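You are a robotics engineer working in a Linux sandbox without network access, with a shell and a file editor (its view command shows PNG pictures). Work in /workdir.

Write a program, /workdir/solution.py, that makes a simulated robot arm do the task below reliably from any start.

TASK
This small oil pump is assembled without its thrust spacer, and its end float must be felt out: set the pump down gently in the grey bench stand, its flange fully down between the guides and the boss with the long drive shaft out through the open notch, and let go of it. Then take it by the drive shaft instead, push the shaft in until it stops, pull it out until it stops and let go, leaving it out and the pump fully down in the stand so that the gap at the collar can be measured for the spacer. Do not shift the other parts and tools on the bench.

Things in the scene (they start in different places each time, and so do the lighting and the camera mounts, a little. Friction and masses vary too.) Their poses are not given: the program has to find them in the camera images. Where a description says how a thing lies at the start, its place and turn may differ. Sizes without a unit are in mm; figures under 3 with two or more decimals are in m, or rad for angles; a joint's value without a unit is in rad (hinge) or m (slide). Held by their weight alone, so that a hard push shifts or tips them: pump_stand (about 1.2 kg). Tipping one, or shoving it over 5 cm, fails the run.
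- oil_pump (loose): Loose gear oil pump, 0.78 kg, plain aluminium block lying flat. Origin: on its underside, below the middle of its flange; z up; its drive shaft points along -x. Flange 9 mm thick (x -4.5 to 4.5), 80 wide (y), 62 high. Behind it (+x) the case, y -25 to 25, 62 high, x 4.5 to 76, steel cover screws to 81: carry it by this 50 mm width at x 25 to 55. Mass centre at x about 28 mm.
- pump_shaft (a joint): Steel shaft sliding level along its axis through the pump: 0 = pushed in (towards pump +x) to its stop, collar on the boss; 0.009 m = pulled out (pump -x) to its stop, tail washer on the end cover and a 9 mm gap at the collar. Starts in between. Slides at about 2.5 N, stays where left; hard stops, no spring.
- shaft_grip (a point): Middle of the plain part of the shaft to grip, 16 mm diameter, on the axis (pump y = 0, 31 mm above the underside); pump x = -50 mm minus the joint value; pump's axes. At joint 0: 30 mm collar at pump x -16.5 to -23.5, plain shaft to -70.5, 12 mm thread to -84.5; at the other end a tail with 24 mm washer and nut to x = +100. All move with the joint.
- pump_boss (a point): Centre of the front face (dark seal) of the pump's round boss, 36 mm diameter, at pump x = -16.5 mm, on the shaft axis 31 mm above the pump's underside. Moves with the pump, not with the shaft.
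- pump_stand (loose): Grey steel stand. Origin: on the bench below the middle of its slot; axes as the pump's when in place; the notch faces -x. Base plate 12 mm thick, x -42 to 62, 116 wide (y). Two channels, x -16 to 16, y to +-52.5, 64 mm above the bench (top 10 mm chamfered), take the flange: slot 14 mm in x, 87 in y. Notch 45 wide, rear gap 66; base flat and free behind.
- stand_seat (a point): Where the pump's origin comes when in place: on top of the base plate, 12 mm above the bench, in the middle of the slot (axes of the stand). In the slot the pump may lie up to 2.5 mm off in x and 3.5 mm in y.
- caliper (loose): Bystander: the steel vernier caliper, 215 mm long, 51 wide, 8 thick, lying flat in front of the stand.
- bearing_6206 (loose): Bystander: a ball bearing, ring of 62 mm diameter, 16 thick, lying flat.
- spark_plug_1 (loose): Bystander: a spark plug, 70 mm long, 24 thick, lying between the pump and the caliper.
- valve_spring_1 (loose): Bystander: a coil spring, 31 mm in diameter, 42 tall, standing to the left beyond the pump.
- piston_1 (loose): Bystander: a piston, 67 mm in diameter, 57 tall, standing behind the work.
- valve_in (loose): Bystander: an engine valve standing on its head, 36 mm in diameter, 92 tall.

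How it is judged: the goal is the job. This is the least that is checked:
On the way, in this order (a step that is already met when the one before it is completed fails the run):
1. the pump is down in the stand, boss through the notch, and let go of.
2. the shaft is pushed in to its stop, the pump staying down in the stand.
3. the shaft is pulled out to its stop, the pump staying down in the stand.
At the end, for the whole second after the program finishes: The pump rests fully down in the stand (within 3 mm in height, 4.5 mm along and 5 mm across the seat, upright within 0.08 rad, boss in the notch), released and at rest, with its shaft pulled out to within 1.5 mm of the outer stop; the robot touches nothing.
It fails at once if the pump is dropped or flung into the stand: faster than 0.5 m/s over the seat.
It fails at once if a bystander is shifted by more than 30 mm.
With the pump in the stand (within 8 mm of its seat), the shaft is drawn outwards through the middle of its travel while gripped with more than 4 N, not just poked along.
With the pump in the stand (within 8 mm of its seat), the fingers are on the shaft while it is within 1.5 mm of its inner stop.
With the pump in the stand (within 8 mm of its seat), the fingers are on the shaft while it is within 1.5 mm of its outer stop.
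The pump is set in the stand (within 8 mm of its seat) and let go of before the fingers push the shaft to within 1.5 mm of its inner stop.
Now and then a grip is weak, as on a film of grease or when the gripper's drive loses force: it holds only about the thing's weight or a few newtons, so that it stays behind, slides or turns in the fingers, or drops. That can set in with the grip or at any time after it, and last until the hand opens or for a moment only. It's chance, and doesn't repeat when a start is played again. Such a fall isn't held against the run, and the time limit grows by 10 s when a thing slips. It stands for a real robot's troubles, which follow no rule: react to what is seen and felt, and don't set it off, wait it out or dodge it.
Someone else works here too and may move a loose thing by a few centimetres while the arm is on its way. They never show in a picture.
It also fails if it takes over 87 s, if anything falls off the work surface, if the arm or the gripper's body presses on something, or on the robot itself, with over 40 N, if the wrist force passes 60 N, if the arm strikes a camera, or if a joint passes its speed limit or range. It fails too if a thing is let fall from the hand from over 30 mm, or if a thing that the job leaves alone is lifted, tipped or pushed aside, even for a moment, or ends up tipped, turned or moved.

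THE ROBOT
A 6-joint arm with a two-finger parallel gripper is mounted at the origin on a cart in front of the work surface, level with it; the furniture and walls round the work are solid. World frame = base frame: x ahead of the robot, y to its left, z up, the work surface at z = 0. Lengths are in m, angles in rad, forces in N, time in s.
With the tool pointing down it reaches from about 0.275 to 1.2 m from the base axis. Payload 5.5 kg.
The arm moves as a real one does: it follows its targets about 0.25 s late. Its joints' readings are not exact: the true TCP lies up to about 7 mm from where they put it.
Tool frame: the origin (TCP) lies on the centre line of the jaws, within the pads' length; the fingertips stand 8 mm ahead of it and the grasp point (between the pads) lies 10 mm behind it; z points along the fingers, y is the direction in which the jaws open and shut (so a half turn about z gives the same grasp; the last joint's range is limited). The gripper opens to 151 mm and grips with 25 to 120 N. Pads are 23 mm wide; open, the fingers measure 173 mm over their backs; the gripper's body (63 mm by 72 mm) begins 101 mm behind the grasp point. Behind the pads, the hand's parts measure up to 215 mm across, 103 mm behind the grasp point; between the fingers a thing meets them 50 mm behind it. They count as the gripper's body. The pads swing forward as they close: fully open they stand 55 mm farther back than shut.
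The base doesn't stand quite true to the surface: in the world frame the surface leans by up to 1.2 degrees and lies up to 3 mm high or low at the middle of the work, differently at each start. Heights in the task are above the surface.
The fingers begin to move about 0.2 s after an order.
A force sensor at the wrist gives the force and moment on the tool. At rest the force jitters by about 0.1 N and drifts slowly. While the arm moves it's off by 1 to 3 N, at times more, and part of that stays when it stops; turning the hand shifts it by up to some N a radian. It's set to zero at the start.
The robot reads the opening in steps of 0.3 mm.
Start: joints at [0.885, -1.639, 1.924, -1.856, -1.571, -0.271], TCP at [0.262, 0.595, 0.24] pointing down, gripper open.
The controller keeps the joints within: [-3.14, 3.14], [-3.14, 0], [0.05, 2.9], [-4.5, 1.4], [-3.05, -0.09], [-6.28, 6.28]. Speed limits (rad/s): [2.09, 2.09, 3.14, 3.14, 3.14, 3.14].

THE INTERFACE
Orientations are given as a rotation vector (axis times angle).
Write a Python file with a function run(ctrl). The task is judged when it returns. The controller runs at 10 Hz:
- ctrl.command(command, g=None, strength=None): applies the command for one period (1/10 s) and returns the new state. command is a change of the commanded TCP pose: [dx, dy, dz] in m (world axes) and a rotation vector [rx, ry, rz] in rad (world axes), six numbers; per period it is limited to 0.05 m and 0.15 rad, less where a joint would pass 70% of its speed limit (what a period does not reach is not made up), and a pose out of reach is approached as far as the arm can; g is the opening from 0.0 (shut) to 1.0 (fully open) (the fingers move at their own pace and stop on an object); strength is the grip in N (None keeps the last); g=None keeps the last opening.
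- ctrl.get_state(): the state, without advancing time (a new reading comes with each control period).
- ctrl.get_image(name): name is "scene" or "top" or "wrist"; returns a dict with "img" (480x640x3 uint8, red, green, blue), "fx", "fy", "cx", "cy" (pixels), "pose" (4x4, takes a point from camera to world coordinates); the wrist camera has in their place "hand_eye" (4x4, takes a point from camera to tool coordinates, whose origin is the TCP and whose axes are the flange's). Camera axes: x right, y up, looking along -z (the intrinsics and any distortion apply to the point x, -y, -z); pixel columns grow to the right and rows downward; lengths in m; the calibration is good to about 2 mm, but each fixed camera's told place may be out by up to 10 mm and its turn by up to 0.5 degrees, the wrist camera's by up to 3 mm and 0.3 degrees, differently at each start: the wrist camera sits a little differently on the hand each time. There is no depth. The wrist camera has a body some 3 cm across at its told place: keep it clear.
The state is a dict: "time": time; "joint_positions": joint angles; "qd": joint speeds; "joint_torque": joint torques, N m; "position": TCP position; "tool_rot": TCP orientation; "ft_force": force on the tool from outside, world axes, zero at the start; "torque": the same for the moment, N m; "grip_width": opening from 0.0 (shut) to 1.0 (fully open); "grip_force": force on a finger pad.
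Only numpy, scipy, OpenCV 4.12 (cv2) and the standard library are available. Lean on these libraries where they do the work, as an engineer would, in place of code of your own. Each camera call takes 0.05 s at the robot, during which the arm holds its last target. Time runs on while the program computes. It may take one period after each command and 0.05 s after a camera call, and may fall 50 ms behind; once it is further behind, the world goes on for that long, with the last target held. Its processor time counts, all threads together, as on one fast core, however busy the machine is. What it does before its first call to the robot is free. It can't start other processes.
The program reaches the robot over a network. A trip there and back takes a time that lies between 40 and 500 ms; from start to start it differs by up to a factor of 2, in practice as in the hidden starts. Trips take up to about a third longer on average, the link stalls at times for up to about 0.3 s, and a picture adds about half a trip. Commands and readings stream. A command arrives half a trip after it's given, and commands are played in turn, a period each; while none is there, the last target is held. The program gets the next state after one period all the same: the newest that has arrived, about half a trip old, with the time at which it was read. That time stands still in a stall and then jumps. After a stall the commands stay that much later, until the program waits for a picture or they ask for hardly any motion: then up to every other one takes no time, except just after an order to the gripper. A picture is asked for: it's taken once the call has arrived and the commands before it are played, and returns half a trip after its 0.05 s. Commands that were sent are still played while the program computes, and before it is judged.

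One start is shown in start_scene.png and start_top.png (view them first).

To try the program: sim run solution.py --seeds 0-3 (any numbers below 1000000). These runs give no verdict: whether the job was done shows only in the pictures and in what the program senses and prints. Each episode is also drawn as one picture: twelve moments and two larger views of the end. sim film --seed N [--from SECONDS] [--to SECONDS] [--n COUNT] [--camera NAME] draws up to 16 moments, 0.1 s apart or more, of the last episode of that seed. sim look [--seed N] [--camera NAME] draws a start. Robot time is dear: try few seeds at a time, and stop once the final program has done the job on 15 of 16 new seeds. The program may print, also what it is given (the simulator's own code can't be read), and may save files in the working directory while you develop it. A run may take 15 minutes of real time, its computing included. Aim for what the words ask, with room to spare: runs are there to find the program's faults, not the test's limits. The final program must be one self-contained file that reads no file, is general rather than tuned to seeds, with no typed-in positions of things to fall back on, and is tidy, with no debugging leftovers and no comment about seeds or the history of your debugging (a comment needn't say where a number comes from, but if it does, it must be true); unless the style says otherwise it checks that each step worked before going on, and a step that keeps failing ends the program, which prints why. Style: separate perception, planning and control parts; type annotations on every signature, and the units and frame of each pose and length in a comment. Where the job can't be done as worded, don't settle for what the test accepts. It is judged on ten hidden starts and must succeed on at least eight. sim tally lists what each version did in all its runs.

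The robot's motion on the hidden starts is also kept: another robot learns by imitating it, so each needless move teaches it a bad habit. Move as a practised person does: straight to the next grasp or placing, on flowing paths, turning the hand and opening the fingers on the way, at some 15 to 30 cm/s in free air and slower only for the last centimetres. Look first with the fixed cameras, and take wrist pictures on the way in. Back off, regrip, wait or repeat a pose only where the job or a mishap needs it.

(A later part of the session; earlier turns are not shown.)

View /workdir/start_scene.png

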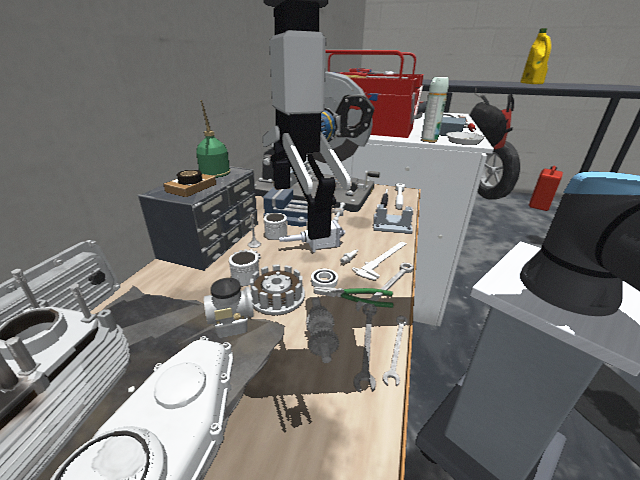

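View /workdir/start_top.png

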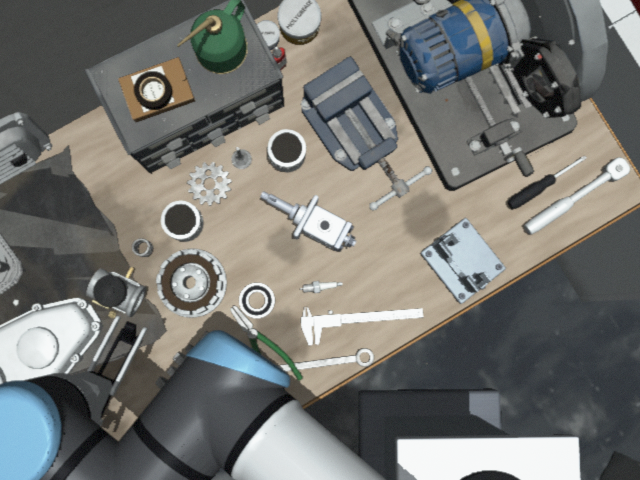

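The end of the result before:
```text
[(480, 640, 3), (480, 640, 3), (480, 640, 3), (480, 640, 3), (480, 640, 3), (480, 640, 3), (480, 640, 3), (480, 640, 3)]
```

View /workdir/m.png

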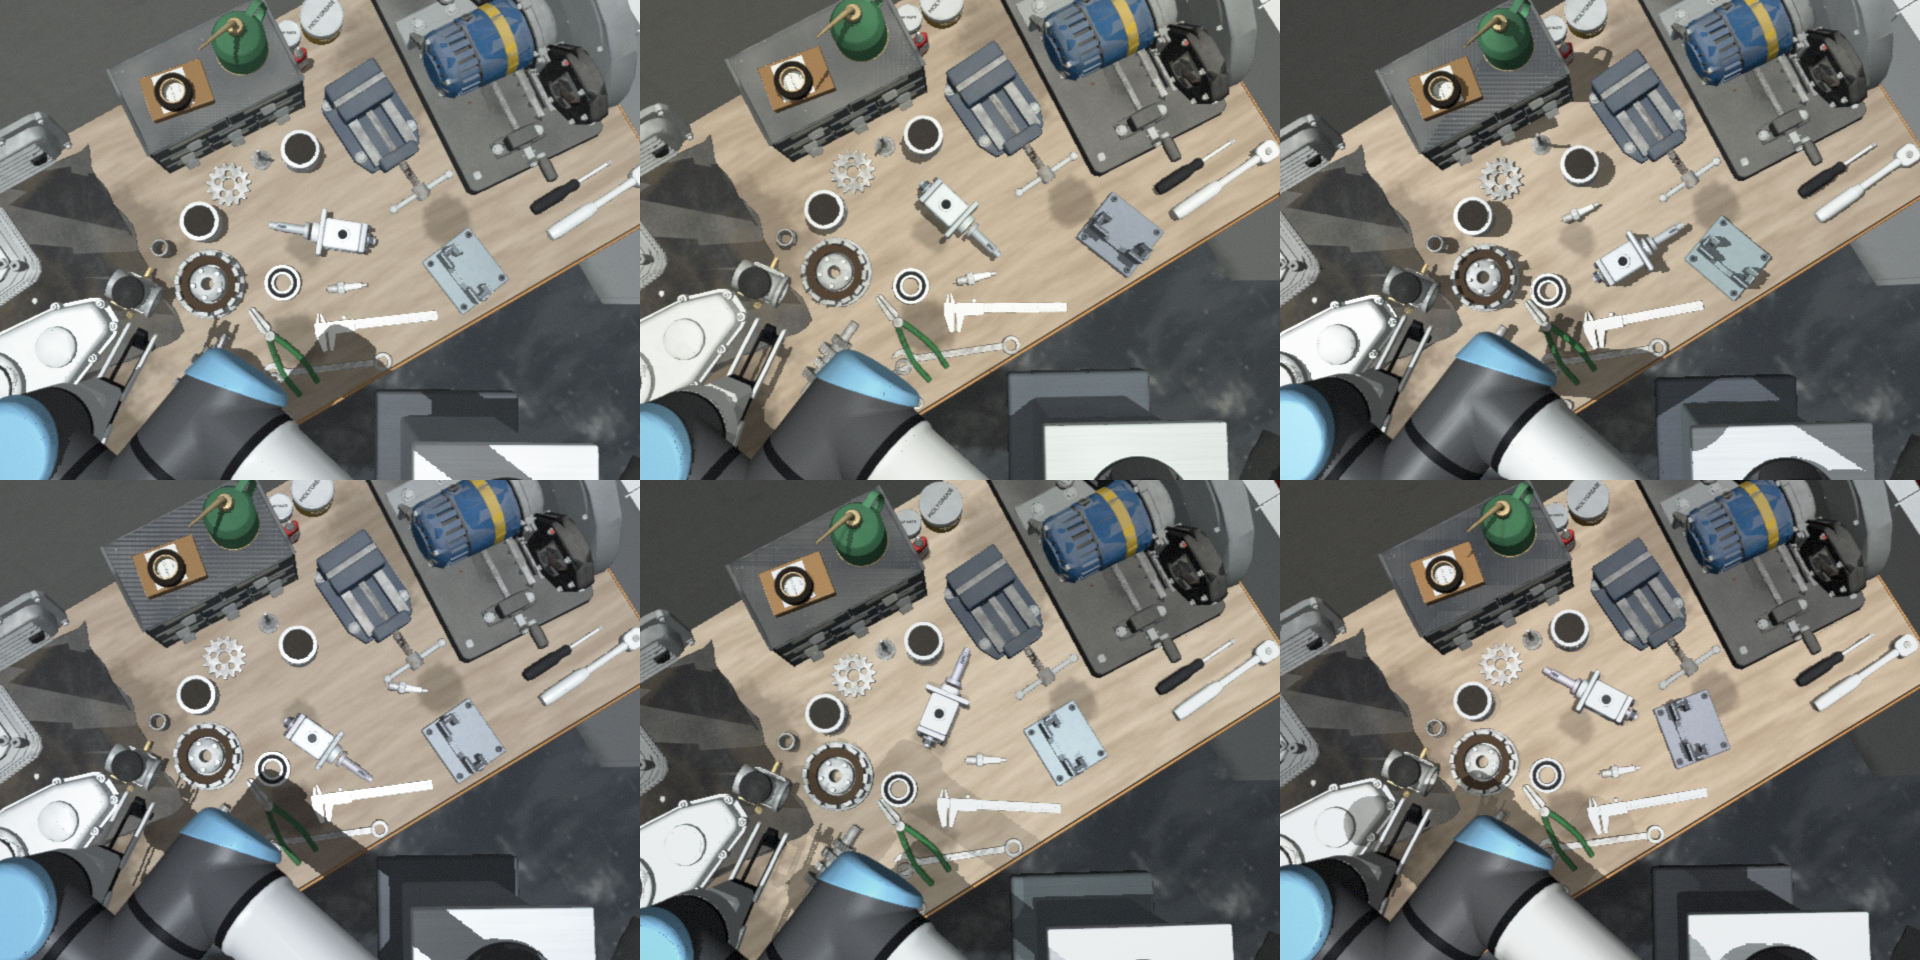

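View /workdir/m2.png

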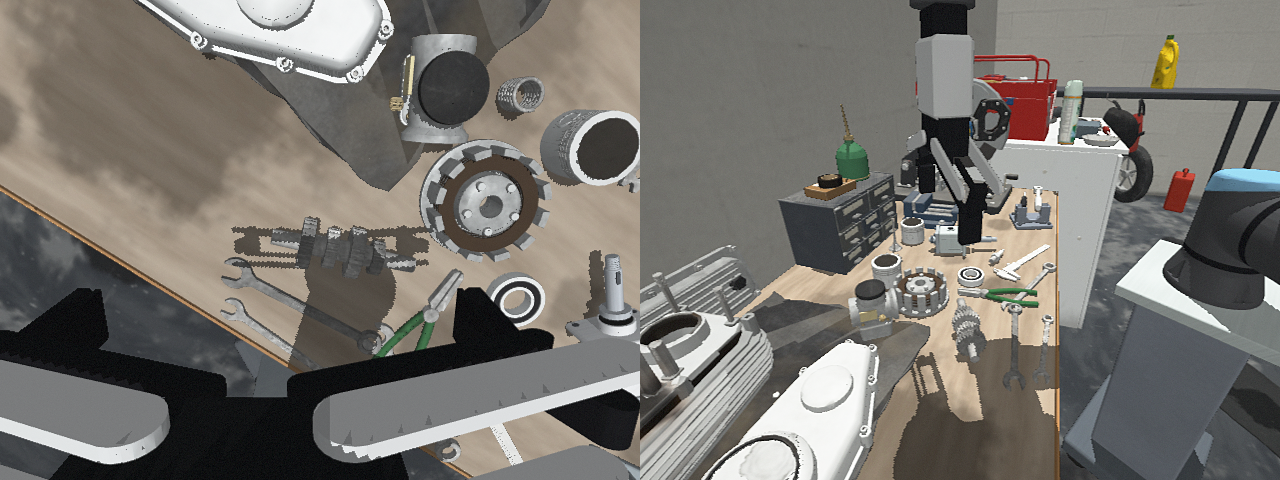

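```bash
cd /workdir; mkdir -p dev data; cat > dev/probe.py <<'E'
import numpy as np, pickle, time, os
def run(ctrl):
    s=ctrl.get_state(); d={'s':s}
    for n in ('top','scene','wrist'):
        d[n]=ctrl.get_image(n)
        print(n,{k:(np.round(v,4).tolist()) for k,v in d[n].items() if k!='img'}, ctrl.get_state()['time'])
    print(s)
    k=len([f for f in os.listdir('/workdir/data') if f.startswith('start')])
    pickle.dump(d,open(f'/workdir/data/start_{k}_{os.getpid()}.pkl','wb'))
E
time sim run dev/probe.py --seeds 0-1; ls data
```

```text
seed 0: ran (3.14 s)
  peaks (forces smoothed over 0.04 s; joint_speed as a share of its limit): {'wrist_N': 0.04, 'joint_speed': 0.0}
  printed:
    top {'fx': 773.432, 'fy': 773.432, 'cx': 318.9754, 'cy': 237.6659, 'pose': [[-0.0002, 0.997, -0.0776, 0.4056], [-1.0, -0.0009, -0.0097, 0.3129], [-0.0098, 0.0776, 0.9969, 1.367], [0.0, 0.0, 0.0, 1.0]]} 0.4167
    scene {'fx': 318.4908, 'fy': 318.4908, 'cx': 314.9114, 'cy': 236.613, 'pose': [[-0.7303, 0.3043, -0.6116, -0.0373], [-0.6824, -0.3663, 0.6326, 0.818], [-0.0316, 0.8793, 0.4752, 0.4468], [0.0, 0.0, 0.0, 1.0]]} 1.0667
    wrist {'fx': 427.5679, 'fy': 427.5679, 'cx': 321.3656, 'cy': 246.5881, 'hand_eye': [[0.0, 0.9522, 0.3053, 0.0818], [1.0, -0.0002, 0.0005, 0.0192], [0.0006, 0.3053, -0.9522, -0.2156], [0.0, 0.0, 0.0, 1.0]]} 1.6167
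    {'time': 0.0, 'joint_positions': array([ 0.88498648, -1.63870734,  1.92422593, -1.85629505, -1.57080001,
           -0.27103531]), 'qd': array([ 5.34623713e-04, -3.05204256e-04, -1.26551270e-03, -5.77953193e-04,
           -7.83285469e-04,  4.92468059e-05]), 'joint_torque': array([-1.09456832e-02, -4.13261890e+01, -4.69266067e+01, -4.50526858e+00,
           -2.93543693e-02,  9.68676386e-03]), 'position': array([0.26196338, 0.59487403, 0.23999756]), 'tool_rot': array([ 2.63123633e+00,  1.71643235e+00, -2.80043994e-05]), 'ft_force': array([0., 0., 0.]), 'torque': array([-3.72108151e-05, -5.23568056e-04,  3.16711762e-04]), 'grip_force': 0.0, 'grip_width': 0.9990716180371354}
seed 1: ran (2.98 s)
  peaks (forces smoothed over 0.04 s; joint_speed as a share of its limit): {'wrist_N': 0.03, 'joint_speed': 0.0}
  printed:
    top {'fx': 773.432, 'fy': 773.432, 'cx': 318.9754, 'cy': 237.6659, 'pose': [[-0.0191, 0.9991, -0.0372, 0.4225], [-0.9998, -0.0189, 0.0051, 0.3205], [0.0044, 0.0373, 0.9993, 1.3578], [0.0, 0.0, 0.0, 1.0]]} 0.3833
    scene {'fx': 318.4908, 'fy': 318.4908, 'cx': 314.9114, 'cy': 236.613, 'pose': [[-0.6957, 0.3478, -0.6285, -0.0123], [-0.7183, -0.3295, 0.6127, 0.843], [0.006, 0.8778, 0.4791, 0.4448], [0.0, 0.0, 0.0, 1.0]]} 0.925
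    wrist {'fx': 427.5679, 'fy': 427.5679, 'cx': 321.3656, 'cy': 246.5881, 'hand_eye': [[0.0, 0.9522, 0.3053, 0.0818], [1.0, -0.0002, 0.0005, 0.0192], [0.0006, 0.3053, -0.9522, -0.2156], [0.0, 0.0, 0.0, 1.0]]} 1.4583
    {'time': 0.0, 'joint_positions': array([ 0.88500287, -1.63869226,  1.92420285, -1.85631129, -1.57079525,
           -0.27099179]), 'qd': array([-0.0001106 ,  0.00028806, -0.00079371, -0.00044976,  0.00131669,
            0.00077282]), 'joint_torque': array([-8.77267163e-01, -3.97212530e+01, -4.72260838e+01, -4.56386886e+00,
           -1.73909241e-02,  2.29785154e-02]), 'position': array([0.26196486, 0.59489498, 0.24000547]), 'tool_rot': array([-2.63126561e+00, -1.71640058e+00, -6.02897753e-06]), 'ft_force': array([0., 0., 0.]), 'torque': array([0.00606845, 0.0040454 , 0.00228666]), 'grip_force': 0.0, 'grip_width': 0.9990716180371354}
2 run
start_0_977.pkl
start_1_976.pkl

real	0m6.139s
user	0m0.034s
sys	0m0.004s
```

```bash
cd /workdir; cat > dev/probe2.py <<'E'
import numpy as np, pickle, time, os
from scipy.spatial.transform import Rotation as R
def back(im,u,v,z):
    T=np.array(im['pose']); d=T[:3,:3]@np.array([(u-im['cx'])/im['fx'],-(v-im['cy'])/im['fy'],-1]); return T[:3,3]+d*(z-T[2,3])/d[2]
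def down(y): return R.from_euler('z',y)*R.from_euler('x',np.pi)
def run(ctrl):
    s=ctrl.get_state(); log=[]; pics=[]
    top=ctrl.get_image('top')
    cur=[np.array(s['position']),R.from_rotvec(s['tool_rot'])]
    def go(p,yaw,T,g=None,st=None):
        dp=p-cur[0]; dr=(down(yaw)*cur[1].inv()).as_rotvec(); n=int(T*10)
        t=np.linspace(0,1,n+1); w=np.diff(3*t**2-2*t**3)
        for k in w:
            log.append((ctrl.command(np.r_[dp*k,dr*k],g,st),cur[0].copy())); cur[0]=cur[0]+dp*k
        cur[1]=down(yaw)
    def pic(wait=4):
        for _ in range(wait): log.append((ctrl.command(np.zeros(6)),cur[0].copy()))
        a=ctrl.get_state(); im=ctrl.get_image('wrist'); b=ctrl.get_state(); print('pic',a['time'],b['time'],b['position'],b['grip_width'],b['ft_force']); pics.append((im,b))
    h=back(top,342,234,.062); t=back(top,270,226,.031); d=t-h; yaw=np.arctan2(d[1],d[0]); print(h,yaw)
    c=back(top,466,270,.012); print(c)
    sy=np.radians(122)
    go(np.r_[c[:2],.15],sy,3,g=.55); pic()
    go(np.r_[c[:2],.10],sy,1); pic()
    go(np.r_[h[:2],.15],yaw,2); pic()
    go(np.r_[h[:2],.10],yaw,1); pic()
    go(np.r_[h[:2],.034],yaw,1.5); pic()
    go(np.r_[h[:2],.034],yaw,1.5,g=0,st=80); pic(0)
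    go(np.r_[h[:2],.125],yaw,1.2); pic()
    go(np.r_[c[:2]-.026*np.array([np.cos(sy),np.sin(sy)]),.125],sy,2); pic()
    go(np.r_[h[:2],.125],yaw,2)
    go(np.r_[h[:2],.034],yaw,1.5); go(np.r_[h[:2],.034],yaw,1,g=.55)
    pickle.dump(dict(top=top,pics=pics,log=log),open('/workdir/data/p2.pkl','wb'))
    for s,c in log: print(round(s['time'],2),np.round(c*1e3,1),np.round(s['position']*1e3,1),np.round(s['ft_force'],1),np.round(s['torque'],2),round(s['grip_width']*151,1),round(s['grip_force'],1))
E
sim run dev/probe2.py --seeds 0; python3 -c "
import pickle,cv2,numpy as np
d=pickle.load(open('data/p2.pkl','rb'))
I=[p[0]['img'][...,::-1] for p in d['pics']]+[d['top']['img'][...,::-1]]
cv2.imwrite('m.png',np.vstack([np.hstack(I[i:i+3]) for i in (0,3,6)]))"
```

View /workdir/m.png

```text
seed 0: ran (27.97 s)
  peaks (forces smoothed over 0.04 s; joint_speed as a share of its limit): {'wrist_N': 11.38, 'joint_speed': 0.35}
  printed:
    [0.51342492 0.28667918 0.062     ] 1.4378944914801393
    [0.45418853 0.0690837  0.012     ]
    pic 3.7833 4.4583 [0.45412758 0.06927233 0.1500363 ] 0.5494893899204245 [-0.4811931   0.20001442 -0.47965996]
    pic 5.7833 6.4083 [0.45417693 0.06911735 0.10016428] 0.5494893899204245 [-0.40354567  0.19167115 -0.2799745 ]
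    pic 8.875 9.5917 [0.51340943 0.28660016 0.15000111] 0.5494893899204245 [-0.17435365 -0.07290061 -0.00387699]
    pic 10.9833 11.7083 [0.51342261 0.28668962 0.10002721] 0.5494893899204245 [-0.67742596  0.10733827 -0.21252144]
    pic 13.5333 14.1833 [0.51342456 0.28669331 0.03412234] 0.5494893899204245 [-0.46296188  0.40582811  0.18417508]
    pic 15.675 16.3 [0.51386201 0.28679444 0.03441852] 0.3200729442970823 [-1.05308728  0.34300452  5.6791616 ]
    pic 17.95 18.6417 [0.51272121 0.28653073 0.12418986] 0.3200729442970823 [-0.39537953 -0.11677915 -8.19985227]
    pic 21.0333 21.6917 [0.46733313 0.04735399 0.12433037] 0.3200729442970823 [-0.620826    0.59215433 -8.32198496]
    0.5 [262.  594.9 240. ] [262.  594.9 240. ] [ 0. -0.  0.] [-0.  0. -0.] 150.9 0.0
    0.58 [262.6 593.2 239.7] [262.  594.9 240. ] [-0.   0.  -0.1] [0. 0. 0.] 150.9 0.0
    0.68 [264.4 588.2 238.9] [262.  594.9 240. ] [-0.  -0.1  0.1] [-0.01 -0.    0.  ] 150.9 0.0
    0.78 [267.3 580.2 237.5] [261.9 594.9 240. ] [-0.  -0.1 -0. ] [-0. -0. -0.] 150.9 0.0
    0.9 [271.3 569.3 235.6] [262.  594.8 240. ] [-0.1  0.   0. ] [ 0.01 -0.   -0.01] 150.9 0.0
    1.0 [276.2 555.9 233.3] [262.2 594.3 239.9] [ 0.1  0.4 -0.3] [0.05 0.01 0.  ] 150.9 0.0
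    1.12 [282.  540.2 230.6] [263.3 591.4 239.4] [-0.3  0.9 -0.1] [ 0.08  0.02 -0.  ] 138.8 0.0
    1.19 [288.5 522.4 227.6] [264.4 588.4 238.9] [-0.1  0.8 -0.1] [ 0.1   0.03 -0.01] 129.6 0.0
    1.29 [295.7 502.6 224.2] [266.9 581.7 237.8] [-1.3  0.2  0.1] [0.1  0.05 0.  ] 112.9 0.0
    1.43 [303.5 481.3 220.6] [272.1 567.8 235.4] [ 0.1 -0.  -0.6] [ 0.11  0.02 -0.  ] 84.9 0.0
    1.52 [311.8 458.6 216.7] [276.5 556.  233.5] [-1.   1.4  0.5] [0.08 0.03 0.  ] 83.0 0.0
    1.6 [320.5 434.6 212.6] [280.7 545.  231.7] [-0.2  1.9  0.3] [ 0.09  0.02 -0.01] 83.0 0.0
    1.68 [329.6 409.8 208.3] [285.3 532.7 229.6] [-0.7  0.2 -0.2] [ 0.08  0.04 -0.01] 83.0 0.0
    1.75 [339.  384.2 203.9] [290.4 519.3 227.4] [-0.4  1.7 -0.7] [ 0.07  0.02 -0.01] 83.0 0.0
    1.85 [348.5 358.2 199.5] [297.7 499.7 224.1] [ 0.5  0.1 -0.7] [0.05 0.01 0.  ] 83.0 0.0
    2.03 [358.1 332.  195. ] [312.7 459.9 217.4] [1.1 1.1 0.1] [ 0.05  0.02 -0.  ] 83.0 0.0
    2.12 [367.7 305.7 190.5] [320.7 438.4 213.7] [-1.5  0.8  0.2] [ 0.04  0.02 -0.  ] 83.0 0.0
    2.23 [377.2 279.7 186.1] [330.5 411.9 209.2] [-0.6  1.1  0.4] [ 0.03  0.02 -0.01] 83.0 0.0
    2.33 [386.5 254.2 181.7] [339.1 388.8 205.2] [-0.1  1.8  0.7] [ 0.01  0.01 -0.  ] 83.0 0.0
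    2.39 [395.6 229.3 177.4] [345.4 371.8 202.3] [-1.2 -0.6 -0.8] [ 0.01  0.01 -0.  ] 83.0 0.0
    2.48 [404.4 205.4 173.3] [353.3 350.2 198.6] [-1.3  0.9 -0.2] [ 0.    0.   -0.01] 83.0 0.0
    2.58 [412.7 182.7 169.4] [362.9 324.3 194.1] [-1.3 -0.1  0.5] [-0.02  0.01  0.  ] 83.0 0.0
    2.71 [420.5 161.3 165.8] [375.5 289.9 188.1] [-0.7  1.3 -1.6] [-0.02 -0.    0.  ] 83.0 0.0
    2.77 [427.7 141.6 162.4] [380.9 275.  185.5] [ 1.1  2.2 -1.8] [-0.03  0.   -0.01] 83.0 0.0
    2.87 [434.2 123.8 159.4] [390.1 250.  181.1] [-0.2 -1.   0.3] [-0.04 -0.    0.  ] 83.0 0.0
    3.03 [439.9 108.  156.7] [404.5 210.  174.2] [ 0.4 -1.   2. ] [-0.04 -0.02 -0.01] 83.0 0.0
    3.07 [444.8  94.6 154.4] [407.3 202.3 172.8] [-0.4  0.8  0.2] [-0.05 -0.01 -0.  ] 83.0 0.0
    3.17 [448.8  83.8 152.5] [415.3 180.2 169. ] [-1.  -0.3 -1.1] [-0.05 -0.02  0.  ] 83.0 0.0
    3.27 [451.7  75.8 151.1] [422.7 159.5 165.4] [-0.  -0.4  0.8] [-0.06  0.   -0.  ] 83.0 0.0
    3.41 [453.6  70.8 150.3] [432.1 133.  160.9] [-1.7 -0.7  0.4] [-0.07  0.   -0.  ] 83.0 0.0
    3.53 [454.2  69.1 150. ] [439.1 112.9 157.4] [ 0.4 -0.1 -1.8] [-0.08 -0.02 -0.01] 83.0 0.0
    3.63 [454.2  69.1 150. ] [443.6 100.  155.3] [-1.1 -1.1 -1.9] [-0.15 -0.05  0.  ] 83.0 0.0
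    3.73 [454.2  69.1 150. ] [446.8  90.7 153.7] [-0.6 -0.2 -0.3] [-0.06 -0.   -0.  ] 83.0 0.0
    3.78 [454.2  69.1 150. ] [448.2  86.6 153. ] [-0.4 -0.7  0.6] [-0.06  0.    0.  ] 83.0 0.0
    4.51 [454.2  69.1 150. ] [454.2  69.2 150. ] [-0.5  0.1 -0.5] [-0.02  0.   -0.  ] 83.0 0.0
    4.59 [454.2  69.1 148.6] [454.2  69.2 150. ] [-0.4  0.2 -0.5] [-0.02  0.01 -0.  ] 83.0 0.0
    4.75 [454.2  69.1 144.8] [454.2  69.1 150. ] [-0.6 -0.  -0.2] [-0.02  0.01 -0.  ] 83.0 0.0
    4.8 [454.2  69.1 139.2] [454.2  69.1 150. ] [-0.6  0.2 -0.4] [-0.02  0.01 -0.01] 83.0 0.0
    4.9 [454.2  69.1 132.4] [454.2  69.1 150. ] [-0.5  0.1 -0.2] [-0.01  0.01 -0.01] 83.0 0.0
    5.03 [454.2  69.1 125. ] [454.2  69.1 149.3] [-0.6  0.1 -0.3] [-0.01  0.02  0.  ] 83.0 0.0
    5.13 [454.2  69.1 117.6] [454.3  69.1 147.3] [-1.3 -0.3 -0.5] [-0.02  0.02 -0.  ] 83.0 0.0
    5.23 [454.2  69.1 110.8] [454.3  69.1 143.8] [-0.5 -0.7  0.4] [-0.02  0.01  0.  ] 83.0 0.0
    5.33 [454.2  69.1 105.2] [454.3  69.1 139.1] [-0.6  0.  -0.6] [-0.01  0.02 -0.01] 83.0 0.0
    5.38 [454.2  69.1 101.4] [454.3  69.1 136.7] [-0.7  0.4  0.2] [-0.01  0.02 -0.01] 83.0 0.0
    5.46 [454.2  69.1 100. ] [454.3  69.1 132.6] [-1.1 -0.4  0.4] [-0.02  0.02  0.01] 83.0 0.0
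    5.65 [454.2  69.1 100. ] [454.3  69.1 120.6] [-1.2  0.   0.4] [-0.02  0.02  0.  ] 83.0 0.0
    5.68 [454.2  69.1 100. ] [454.3  69.1 118.4] [-0.1  0.2  0.6] [-0.03  0.01  0.01] 83.0 0.0
    5.78 [454.2  69.1 100. ] [454.3  69.1 112.3] [-0.4 -0.8  0.3] [-0.02  0.01 -0.01] 83.0 0.0
    6.51 [454.2  69.1 100. ] [454.2  69.1 100.1] [-0.6  0.1 -0.2] [-0.02  0.   -0.  ] 83.0 0.0
    6.68 [454.6  70.7 100.4] [454.2  69.1 100. ] [-0.3  0.1 -0.2] [-0.01 -0.   -0.  ] 83.0 0.0
    6.78 [455.8  75.2 101.4] [454.2  69.1 100. ] [-0.4  0.1 -0.2] [-0.01 -0.   -0.01] 83.0 0.0
    6.83 [457.8  82.3 103. ] [454.2  69.1 100. ] [-0.6  0.3 -0.2] [-0.    0.01 -0.01] 83.0 0.0
    6.93 [460.3  91.7 105.2] [454.2  69.1 100. ] [-0.5  0.2 -0.1] [-0.03  0.   -0.01] 83.0 0.0
    7.06 [463.4 103.1 107.8] [454.3  69.6 100.1] [-0.7  0.1 -0.2] [-0.01  0.01 -0.  ] 83.0 0.0
    7.17 [467.  116.1 110.8] [454.6  70.5 100.3] [-0.6  0.4  0.6] [-0.06  0.03 -0.01] 83.0 0.0
    7.27 [470.9 130.4 114.1] [455.3  73.  100.9] [-0.9  0.2 -0.5] [-0.07  0.02 -0.01] 83.0 0.0
    7.39 [475.  145.7 117.6] [457.   79.2 102.3] [-1.  -0.2  1. ] [-0.09  0.03  0.01] 83.0 0.0
    7.44 [479.4 161.6 121.3] [458.   82.7 103.1] [-1.2  0.4 -0.8] [-0.09  0.03  0.01] 83.0 0.0
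    7.54 [483.8 177.9 125. ] [460.3  91.1 105.1] [-0.4  0.3 -0.6] [-0.08  0.03 -0.01] 83.0 0.0
    7.67 [488.2 194.1 128.7] [464.1 104.4 108.2] [-1.6 -0.1 -1.2] [-0.06  0.02 -0.01] 83.0 0.0
    7.75 [492.6 210.1 132.4] [467.  114.7 110.6] [-1.6 -0.   0.4] [-0.06  0.01  0.  ] 83.0 0.0
    7.85 [496.7 225.4 135.9] [470.8 128.3 113.8] [0.3 0.  0.4] [-0.05  0.01 -0.  ] 83.0 0.0
    7.97 [500.6 239.7 139.2] [476.  146.8 118.1] [-1.4 -0.5 -0.3] [-0.04  0.01  0.  ] 83.0 0.0
    8.01 [504.2 252.7 142.2] [477.3 151.9 119.3] [-1.1 -0.9 -0.6] [-0.03  0.01 -0.  ] 83.0 0.0
    8.11 [507.3 264.  144.8] [481.7 167.5 122.9] [-0.8 -0.2  0.8] [-0.02  0.01 -0.  ] 83.0 0.0
    8.28 [509.8 273.5 147. ] [489.3 195.3 129.3] [ 0.4  0.2 -0.6] [0.   0.01 0.  ] 83.0 0.0
    8.38 [511.8 280.6 148.6] [493.5 210.8 132.9] [-1.2 -0.5  1. ] [ 0.01  0.01 -0.  ] 83.0 0.0
    8.46 [513.  285.1 149.6] [496.5 222.  135.5] [-1.2  0.2  0.4] [ 0.02 -0.   -0.  ] 83.0 0.0
    8.56 [513.4 286.7 150. ] [500.3 236.1 138.7] [-0.5 -0.6 -0.1] [ 0.03  0.   -0.01] 83.0 0.0
    8.68 [513.4 286.7 150. ] [504.5 252.  142.3] [-0.2 -0.5 -1. ] [ 0.04 -0.   -0.  ] 83.0 0.0
    8.78 [513.4 286.7 150. ] [507.3 262.8 144.7] [ 1.5  0.5 -0. ] [ 0.04 -0.01  0.  ] 83.0 0.0
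    8.88 [513.4 286.7 150. ] [509.5 271.1 146.6] [-0.6  0.4 -1. ] [ 0.06 -0.02 -0.01] 83.0 0.0
    9.7 [513.4 286.7 150. ] [513.4 286.7 150. ] [-0.3 -0.2 -0. ] [-0.02 -0.01 -0.  ] 83.0 0.0
    9.78 [513.4 286.7 148.6] [513.4 286.7 150. ] [-0.3 -0.2 -0.2] [-0.02  0.    0.  ] 83.0 0.0
    9.88 [513.4 286.7 144.8] [513.4 286.7 150. ] [-0.3 -0.3 -0.2] [-0.02 -0.   -0.  ] 83.0 0.0
    9.99 [513.4 286.7 139.2] [513.4 286.7 150. ] [-0.3 -0.2 -0. ] [-0.02  0.    0.01] 83.0 0.0
    10.1 [513.4 286.7 132.4] [513.5 286.7 149.8] [-0.1 -0.1  0.2] [-0.01  0.01  0.  ] 83.0 0.0
    10.2 [513.4 286.7 125. ] [513.5 286.7 148.8] [-0.4  0.2  0. ] [-0.02  0.01  0.01] 83.0 0.0
    10.3 [513.4 286.7 117.6] [513.5 286.7 146.4] [-0.  -0.4  0.6] [-0.02 -0.    0.01] 83.0 0.0
    10.32 [513.4 286.7 110.8] [513.5 286.7 145.5] [ 0.1 -0.1  0.4] [-0.  0.  0.] 83.0 0.0
    10.42 [513.4 286.7 105.2] [513.6 286.7 141.5] [-0.4  0.5  0.7] [0. 0. 0.] 83.0 0.0
    10.57 [513.4 286.7 101.4] [513.6 286.7 132.2] [-0.4 -0.2  0.7] [ 0.   -0.01  0.01] 83.0 0.0
    10.7 [513.4 286.7 100. ] [513.6 286.7 123.8] [ 0.7 -0.3  1. ] [0. 0. 0.] 83.0 0.0
    10.8 [513.4 286.7 100. ] [513.5 286.7 117.1] [-1.1 -0.9  0.2] [0.   0.01 0.01] 83.0 0.0
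    10.9 [513.4 286.7 100. ] [513.5 286.7 111.1] [ 0.3 -0.2 -0.4] [ 0.01 -0.    0.  ] 83.0 0.0
    10.98 [513.4 286.7 100. ] [513.4 286.7 107. ] [ 0.  -0.1 -0.6] [-0.01 -0.01  0.  ] 83.0 0.0
    11.78 [513.4 286.7 100. ] [513.4 286.7 100. ] [-0.5  0.1 -0.3] [-0.01  0.01 -0.01] 83.0 0.0
    11.88 [513.4 286.7  99.2] [513.4 286.7 100. ] [-0.7  0.1 -0.4] [-0.01  0.01  0.01] 83.0 0.0
    12.0 [513.4 286.7  96.8] [513.4 286.7 100. ] [-0.6  0.1 -0.3] [-0.01  0.01  0.  ] 83.0 0.0
    12.09 [513.4 286.7  93.1] [513.4 286.7 100. ] [-0.5  0.2 -0.3] [-0.    0.01  0.  ] 83.0 0.0
    12.19 [513.4 286.7  88.4] [513.4 286.7  99.9] [-0.6  0.1 -0.4] [-0.    0.01  0.  ] 83.0 0.0
    12.28 [513.4 286.7  82.9] [513.4 286.7  99.6] [-0.7  0.3 -0.3] [-0.01  0.01  0.  ] 83.0 0.0
    12.39 [513.4 286.7  76.8] [513.5 286.7  98.5] [-1.   0.4 -0.1] [-0.01  0.02  0.  ] 83.0 0.0
    12.49 [513.4 286.7  70.3] [513.5 286.7  96.3] [-0.4  0.9  0.2] [ 0.   -0.01 -0.  ] 83.0 0.0
    12.6 [513.4 286.7  63.7] [513.5 286.7  93. ] [0.1 0.8 0.4] [-0.  0. -0.] 83.0 0.0
    12.7 [513.4 286.7  57.2] [513.5 286.7  89.3] [-0.4 -0.4  0.2] [ 0.01 -0.   -0.  ] 83.0 0.0
    12.8 [513.4 286.7  51.1] [513.5 286.7  84.7] [-0.3  0.6  0. ] [ 0.01 -0.02 -0.01] 83.0 0.0
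    12.88 [513.4 286.7  45.6] [513.5 286.7  80.7] [-0.6  0.2  0.3] [-0.01  0.    0.  ] 83.0 0.0
    12.97 [513.4 286.7  40.9] [513.6 286.7  75.4] [ 0.3 -0.3  0.9] [-0.02 -0.    0.01] 83.0 0.0
    13.07 [513.4 286.7  37.2] [513.5 286.7  69.2] [0.4 0.6 0.2] [-0. -0. -0.] 83.0 0.0
    13.19 [513.4 286.7  34.8] [513.5 286.7  61.3] [-0.2  0.4  0.4] [-0.  0. -0.] 83.0 0.0
    13.3 [513.4 286.7  34. ] [513.5 286.7  54.8] [ 0.2 -0.3 -0.8] [-0.02  0.01  0.01] 83.0 0.0
    13.38 [513.4 286.7  34. ] [513.5 286.7  50.5] [-0.3  0.1 -0.4] [-0.01  0.01 -0.01] 83.0 0.0
    13.47 [513.4 286.7  34. ] [513.5 286.7  46.2] [-1.2  0.5  0.3] [ 0.    0.03 -0.  ] 83.0 0.0
    13.53 [513.4 286.7  34. ] [513.4 286.7  43.7] [-0.7  1.3 -0.6] [0.01 0.01 0.01] 83.0 0.0
    14.28 [513.4 286.7  34. ] [513.4 286.7  34.1] [-0.5  0.4  0.1] [0.   0.01 0.01] 83.0 0.0
    14.38 [513.4 286.7  34. ] [513.4 286.7  34. ] [-0.5  0.3  0. ] [ 0.01  0.01 -0.  ] 83.0 0.0
    14.49 [513.4 286.7  34. ] [513.4 286.7  34. ] [-0.5  0.4  0.1] [0.   0.01 0.  ] 83.0 0.0
    14.6 [513.4 286.7  34. ] [513.4 286.7  34. ] [-0.5  0.5  0.2] [-0.    0.01 -0.  ] 83.0 0.0
    14.69 [513.4 286.7  34. ] [513.4 286.7  34. ] [-0.5  0.4  0.2] [ 0.    0.01 -0.  ] 83.0 0.0
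    14.75 [513.4 286.7  34. ] [513.4 286.7  34. ] [-0.5  0.3 -0. ] [ 0.    0.01 -0.  ] 80.5 0.0
    14.88 [513.4 286.7  34. ] [513.4 286.7  34. ] [-0.5  0.3 -0.1] [ 0.01  0.   -0.01] 60.6 0.0
    14.97 [513.4 286.7  34. ] [513.9 286.8  34.4] [-0.8  1.2  3. ] [ 0.24  0.2  -0.  ] 48.3 84.2
    15.07 [513.4 286.7  34. ] [513.9 286.8  34.4] [-1.1  0.4  5.8] [ 0.03  0.28 -0.01] 48.3 84.6
    15.19 [513.4 286.7  34. ] [513.9 286.8  34.4] [-1.1  0.5  5.7] [ 0.01  0.27 -0.  ] 48.3 84.6
    15.28 [513.4 286.7  34. ] [513.9 286.8  34.4] [-1.1  0.5  5.8] [0.   0.27 0.  ] 48.3 84.6
    15.38 [513.4 286.7  34. ] [513.9 286.8  34.4] [-1.2  0.4  5.7] [ 0.01  0.27 -0.  ] 48.3 84.6
    15.49 [513.4 286.7  34. ] [513.9 286.8  34.4] [-1.1  0.4  5.7] [ 0.01  0.27 -0.  ] 48.3 84.6
    15.57 [513.4 286.7  34. ] [513.8 286.8  34.4] [-1.2  0.4  5.9] [ 0.    0.28 -0.01] 48.3 84.6
    15.68 [513.4 286.7  34. ] [513.9 286.8  34.4] [-1.   0.4  5.8] [ 0.01  0.27 -0.  ] 48.3 84.6
    16.34 [513.4 286.7  34. ] [513.9 286.8  34.4] [-1.1  0.4  5.7] [ 0.01  0.27 -0.  ] 48.3 84.6
    16.44 [513.4 286.7  35.8] [513.9 286.8  34.4] [-1.2  0.4  5.7] [ 0.01  0.27 -0.  ] 48.3 84.6
    16.56 [513.4 286.7  40.7] [513.9 286.8  34.4] [-1.2  0.4  5.7] [ 0.02  0.27 -0.01] 48.3 84.6
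    16.73 [513.4 286.7  48.2] [513.9 286.8  34.4] [-1.1  0.5  5.9] [0.01 0.28 0.  ] 48.3 84.6
    16.82 [513.4 286.7  57.6] [513.8 286.8  34.4] [ 1.3  1.1 -0.2] [ 0.22 -0.63 -0.01] 48.3 84.2
    16.93 [513.4 286.7  68.2] [513.1 286.6  34.6] [ 0.2  0.2 -7.6] [ 0.01 -0.12 -0.01] 48.3 83.6
    17.02 [513.4 286.7  79.5] [512.6 286.5  36.2] [-0.6  0.2 -8.2] [-0.07  0.02 -0.  ] 48.3 83.8
    17.12 [513.4 286.7  90.8] [512.6 286.5  40.1] [-0.6  0.6 -7.6] [-0.06 -0.01 -0.  ] 48.3 83.8
    17.23 [513.4 286.7 101.4] [512.6 286.5  46.3] [-0.1 -0.2 -9.3] [-0.08 -0.01 -0.01] 48.3 83.8
    17.36 [513.4 286.7 110.8] [512.7 286.5  57.4] [-0.8 -0.4 -9. ] [-0.06 -0.01  0.  ] 48.3 83.8
    17.46 [513.4 286.7 118.3] [512.9 286.6  66.7] [-0.4 -0.  -9.1] [-0.07 -0.03  0.01] 48.3 83.8
    17.55 [513.4 286.7 123.2] [512.9 286.6  75.1] [-0.4  1.  -9.9] [-0.07 -0.   -0.  ] 48.3 83.8
    17.65 [513.4 286.7 125. ] [512.9 286.6  84.9] [-0.2  0.9 -9.3] [-0.07 -0.01  0.  ] 48.3 83.8
    17.75 [513.4 286.7 125. ] [513.  286.6  94.8] [-0.8  0.4 -8.3] [-0.06 -0.   -0.01] 48.3 83.8
    17.82 [513.4 286.7 125. ] [513.  286.6 101. ] [-0.1 -0.  -8. ] [-0.05 -0.01 -0.  ] 48.3 83.8
    17.95 [513.4 286.7 125. ] [513.  286.6 111.8] [-0.3  1.5 -6.8] [-0.06 -0.02  0.  ] 48.3 83.8
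    18.74 [513.4 286.7 125. ] [512.7 286.5 124.2] [-0.3 -0.1 -8.3] [-0.07 -0.02 -0.  ] 48.3 83.8
    18.77 [513.1 284.9 125. ] [512.7 286.5 124.2] [-0.4 -0.1 -8.3] [-0.06 -0.02  0.  ] 48.3 83.8
    18.87 [512.2 280.  125. ] [512.7 286.5 124.2] [-0.2 -0.1 -8.3] [-0.07 -0.03 -0.  ] 48.3 83.8
    19.03 [510.7 272.1 125. ] [512.7 286.5 124.3] [-0.3 -0.2 -8.4] [-0.07 -0.01  0.01] 48.3 83.8
    19.13 [508.7 261.8 125. ] [512.7 286.3 124.3] [-0.3  0.  -8.3] [-0.02 -0.03  0.  ] 48.3 83.8
    19.21 [506.3 249.2 125. ] [512.5 285.6 124.3] [-0.5  0.8 -8. ] [ 0.05 -0.04 -0.  ] 48.3 83.8
    19.27 [503.6 234.9 125. ] [512.3 284.2 124.3] [-0.8  0.3 -8.5] [-0.06 -0.01 -0.  ] 48.3 83.8
    19.41 [500.6 219.2 125. ] [511.6 280.6 124.3] [-0.4  0.8 -9. ] [ 0.1  -0.05 -0.01] 48.3 83.8
    19.52 [497.4 202.3 125. ] [510.6 274.9 124.3] [ 0.1  0.8 -7.6] [ 0.12 -0.06 -0.01] 48.3 83.8
    19.62 [494.1 184.8 125. ] [509.1 266.8 124.3] [ 0.2  1.5 -8.6] [ 0.11 -0.04 -0.  ] 48.3 83.8
    19.73 [490.7 166.9 125. ] [506.9 254.4 124.4] [-1.1  1.1 -7.9] [ 0.09 -0.05 -0.01] 48.3 83.8
    19.83 [487.3 148.9 125. ] [504.5 241.6 124.4] [-1.3  0.2 -9.5] [ 0.05 -0.05 -0.  ] 48.3 83.8
    19.93 [484.  131.4 125. ] [501.8 227.  124.4] [-0.7  0.2 -8.1] [ 0.03 -0.03 -0.01] 48.3 83.8
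    19.98 [480.8 114.6 125. ] [500.4 219.3 124.4] [ 0.1 -0.3 -8.1] [ 0.01 -0.06 -0.01] 48.3 83.8
    20.14 [477.8  98.8 125. ] [495.7 193.1 124.5] [ 0.2 -1.1 -8.5] [-0.02 -0.05 -0.01] 48.3 83.8
    20.24 [475.1  84.5 125. ] [492.4 175.7 124.5] [-1.5 -0.2 -8.6] [-0.05 -0.05 -0.  ] 48.3 83.8
    20.34 [472.7  72.  125. ] [489.2 158.2 124.6] [-0.4 -0.3 -8.7] [-0.09 -0.03  0.  ] 48.3 83.8
    20.44 [470.7  61.6 125. ] [485.8 140.9 124.5] [-0.7  1.2 -7.4] [-0.09 -0.05 -0.01] 48.3 83.8
    20.52 [469.2  53.7 125. ] [483.4 128.2 124.5] [-1.8 -0.5 -7.8] [-0.12 -0.03  0.  ] 48.3 83.8
    20.58 [468.3  48.8 125. ] [481.3 117.3 124.5] [ 0.4 -0.3 -8. ] [-0.12 -0.05 -0.  ] 48.3 83.8
    20.73 [468.  47. 125.] [476.9  94.7 124.5] [-2.  -0.2 -9.5] [-0.17 -0.02 -0.  ] 48.3 83.8
    20.82 [468.  47. 125.] [474.5  82.5 124.4] [-1.5 -0.7 -8.2] [-0.2  -0.03 -0.  ] 48.3 83.8
    20.93 [468.  47. 125.] [472.3  71.1 124.4] [-1.7 -1.2 -9.6] [-0.21 -0.03  0.01] 48.3 83.8
    21.03 [468.  47. 125.] [470.3  61.3 124.4] [-1.3 -0.4 -8.4] [-0.24 -0.03 -0.  ] 48.3 83.8
    21.79 [468.  47. 125.] [467.3  47.3 124.3] [-0.5  0.7 -8.4] [-0.06 -0.07 -0.01] 48.3 83.8
    21.87 [468.3  48.8 125. ] [467.3  47.3 124.3] [-0.4  0.6 -8.2] [-0.05 -0.07 -0.01] 48.3 83.8
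    21.97 [469.2  53.7 125. ] [467.3  47.3 124.3] [-0.4  0.6 -8.3] [-0.05 -0.07 -0.01] 48.3 83.8
    22.03 [470.7  61.6 125. ] [467.3  47.2 124.3] [-0.4  0.6 -8.3] [-0.06 -0.07 -0.01] 48.3 83.8
    22.15 [472.7  72.  125. ] [467.3  47.3 124.3] [-0.7  0.7 -8.5] [-0.07 -0.07 -0.01] 48.3 83.8
    22.15 [475.1  84.5 125. ] [467.3  47.3 124.3] [-0.7  0.7 -8.5] [-0.07 -0.07 -0.01] 48.3 83.8
    22.4 [477.8  98.8 125. ] [467.9  50.2 124.3] [-1.   0.2 -8.3] [-0.21 -0.03 -0.  ] 48.3 83.8
    22.47 [480.8 114.6 125. ] [468.4  52.8 124.3] [-1.1  0.4 -8.3] [-0.07 -0.07  0.  ] 48.3 83.8
    22.6 [484.  131.4 125. ] [469.3  57.8 124.3] [-1.6 -0.2 -7.8] [-0.16 -0.05  0.  ] 48.3 83.8
    22.7 [487.3 148.9 125. ] [470.2  62.2 124.3] [-0.7 -0.6 -7.9] [-0.27 -0.03  0.  ] 48.3 83.8
    22.8 [490.7 166.9 125. ] [471.7  69.5 124.3] [-1.  -0.3 -8.6] [-0.24 -0.02  0.  ] 48.3 83.8
    22.84 [494.1 184.8 125. ] [472.4  73.4 124.3] [ 0.2  0.  -8.6] [-0.24 -0.01  0.  ] 48.3 83.8
    22.9 [497.4 202.3 125. ] [473.7  79.6 124.3] [-0.8  0.4 -7.9] [-0.22 -0.03  0.01] 48.3 83.8
    23.1 [500.6 219.2 125. ] [479.  106.2 124.4] [-1.7  0.8 -7.8] [-0.16 -0.03  0.  ] 48.3 83.8
    23.17 [503.6 234.9 125. ] [481.  116.5 124.4] [-2.1  0.7 -8.3] [-0.13 -0.04  0.  ] 48.3 83.8
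    23.27 [506.3 249.2 125. ] [484.2 132.8 124.5] [-1.6 -0.6 -7.8] [-0.12 -0.04  0.  ] 48.3 83.8
    23.38 [508.7 261.8 125. ] [488.1 152.7 124.5] [-0.7 -0.3 -7.8] [-0.1  -0.04 -0.  ] 48.3 83.8
    23.5 [510.7 272.1 125. ] [492.  173.1 124.6] [-1.1  1.9 -9.2] [-0.06 -0.04  0.  ] 48.3 83.9
    23.6 [512.2 280.  125. ] [495.3 190.4 124.5] [ 0.8  0.2 -8.1] [-0.05 -0.05  0.  ] 48.3 83.9
    23.7 [513.1 284.9 125. ] [498.5 207.3 124.5] [-2.5  0.6 -8.1] [-0.01 -0.05 -0.  ] 48.3 83.9
    23.77 [513.4 286.7 125. ] [500.7 219.4 124.5] [-0.2  1.6 -6.9] [-0.01 -0.04  0.  ] 48.3 83.9
    23.87 [513.4 286.7 123.8] [503.3 233.4 124.5] [-0.5  0.5 -8. ] [ 0.02 -0.04  0.  ] 48.3 83.9
    23.94 [513.4 286.7 120.6] [505.2 244.  124.5] [ 1.4  0.3 -8.1] [ 0.06 -0.05 -0.01] 48.3 83.9
    24.01 [513.4 286.7 115.5] [506.8 252.6 124.5] [-0.6  1.  -8.3] [ 0.06 -0.05 -0.  ] 48.3 83.9
    24.06 [513.4 286.7 109. ] [507.8 258.5 124.5] [-0.8  1.1 -9.6] [ 0.05 -0.04  0.  ] 48.3 83.9
    24.3 [513.4 286.7 101.4] [511.4 278.6 124.3] [ 0.1  0.7 -8.4] [ 0.11 -0.05 -0.  ] 48.3 83.9
    24.38 [513.4 286.7  93. ] [511.9 281.8 124.2] [-0.3  0.9 -7.7] [ 0.06 -0.04 -0.  ] 48.3 83.9
    24.45 [513.4 286.7  84. ] [512.3 283.8 123.6] [-1.  -0.1 -7.6] [ 0.03 -0.02 -0.  ] 48.3 83.9
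    24.54 [513.4 286.7  75. ] [512.5 285.1 122.3] [-0.7  0.4 -7.5] [-0. -0. -0.] 48.3 83.9
    24.68 [513.4 286.7  66. ] [512.7 286.1 118.6] [-1.1  1.  -7.3] [-0.02 -0.   -0.  ] 48.3 83.9
    24.77 [513.4 286.7  57.6] [512.8 286.3 114.6] [-1.   0.2 -7.7] [-0.04 -0.01 -0.  ] 48.3 83.9
    24.88 [513.4 286.7  50. ] [512.9 286.4 108.8] [-0.7  0.8 -7.6] [-0.05 -0.   -0.  ] 48.3 83.9
    25.0 [513.4 286.7  43.5] [512.9 286.5  99.9] [-0.7 -0.4 -8.2] [-0.07 -0.02  0.  ] 48.3 83.9
    25.1 [513.4 286.7  38.4] [512.9 286.6  91.8] [-0.6  0.6 -8.4] [-0.05 -0.01 -0.  ] 48.3 83.9
    25.18 [513.4 286.7  35.2] [512.9 286.6  85.4] [-0.8 -0.3 -8. ] [-0.06 -0.01  0.  ] 48.3 83.9
    25.22 [513.4 286.7  34. ] [512.9 286.6  81.8] [ 0.2 -0.5 -7.3] [-0.05 -0.    0.  ] 48.3 83.9
    25.38 [513.4 286.7  34. ] [512.8 286.6  67.4] [-1.   0.3 -8.3] [-0.06 -0.02 -0.01] 48.3 83.9
    25.5 [513.4 286.7  34. ] [512.8 286.5  58. ] [ 0.1  0.1 -8.3] [-0.06  0.    0.  ] 48.3 83.9
    25.6 [513.4 286.7  34. ] [512.7 286.5  50.6] [ 0.4 -0.7 -8.9] [-0.06 -0.01  0.  ] 48.3 83.9
    25.65 [513.4 286.7  34. ] [512.7 286.5  47.4] [-0.4  0.2 -8.6] [-0.05 -0.01  0.  ] 48.3 83.9
    25.75 [513.4 286.7  34. ] [512.7 286.5  41.9] [-0.9  0.5 -7.4] [-0.06 -0.01  0.  ] 48.3 83.9
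    25.78 [513.4 286.7  34. ] [512.6 286.5  40.4] [-0.5  0.7 -8.2] [-0.07  0.   -0.  ] 48.3 83.9
    25.99 [513.4 286.7  34. ] [512.6 286.5  35. ] [-1.3 -0.  -1.1] [ 0.    0.11 -0.  ] 50.8 0.0
    26.1 [513.4 286.7  34. ] [513.4 286.7  34.7] [-0.2  0.1  0.9] [ 0.    0.   -0.01] 68.2 0.0
    26.19 [513.4 286.7  34. ] [513.4 286.7  34.4] [-0.5  0.1  0.2] [-0.01  0.01  0.  ] 82.1 0.0
seed 0 drawn, picture: /workdir/pics/film_3_0.png
1 run
```

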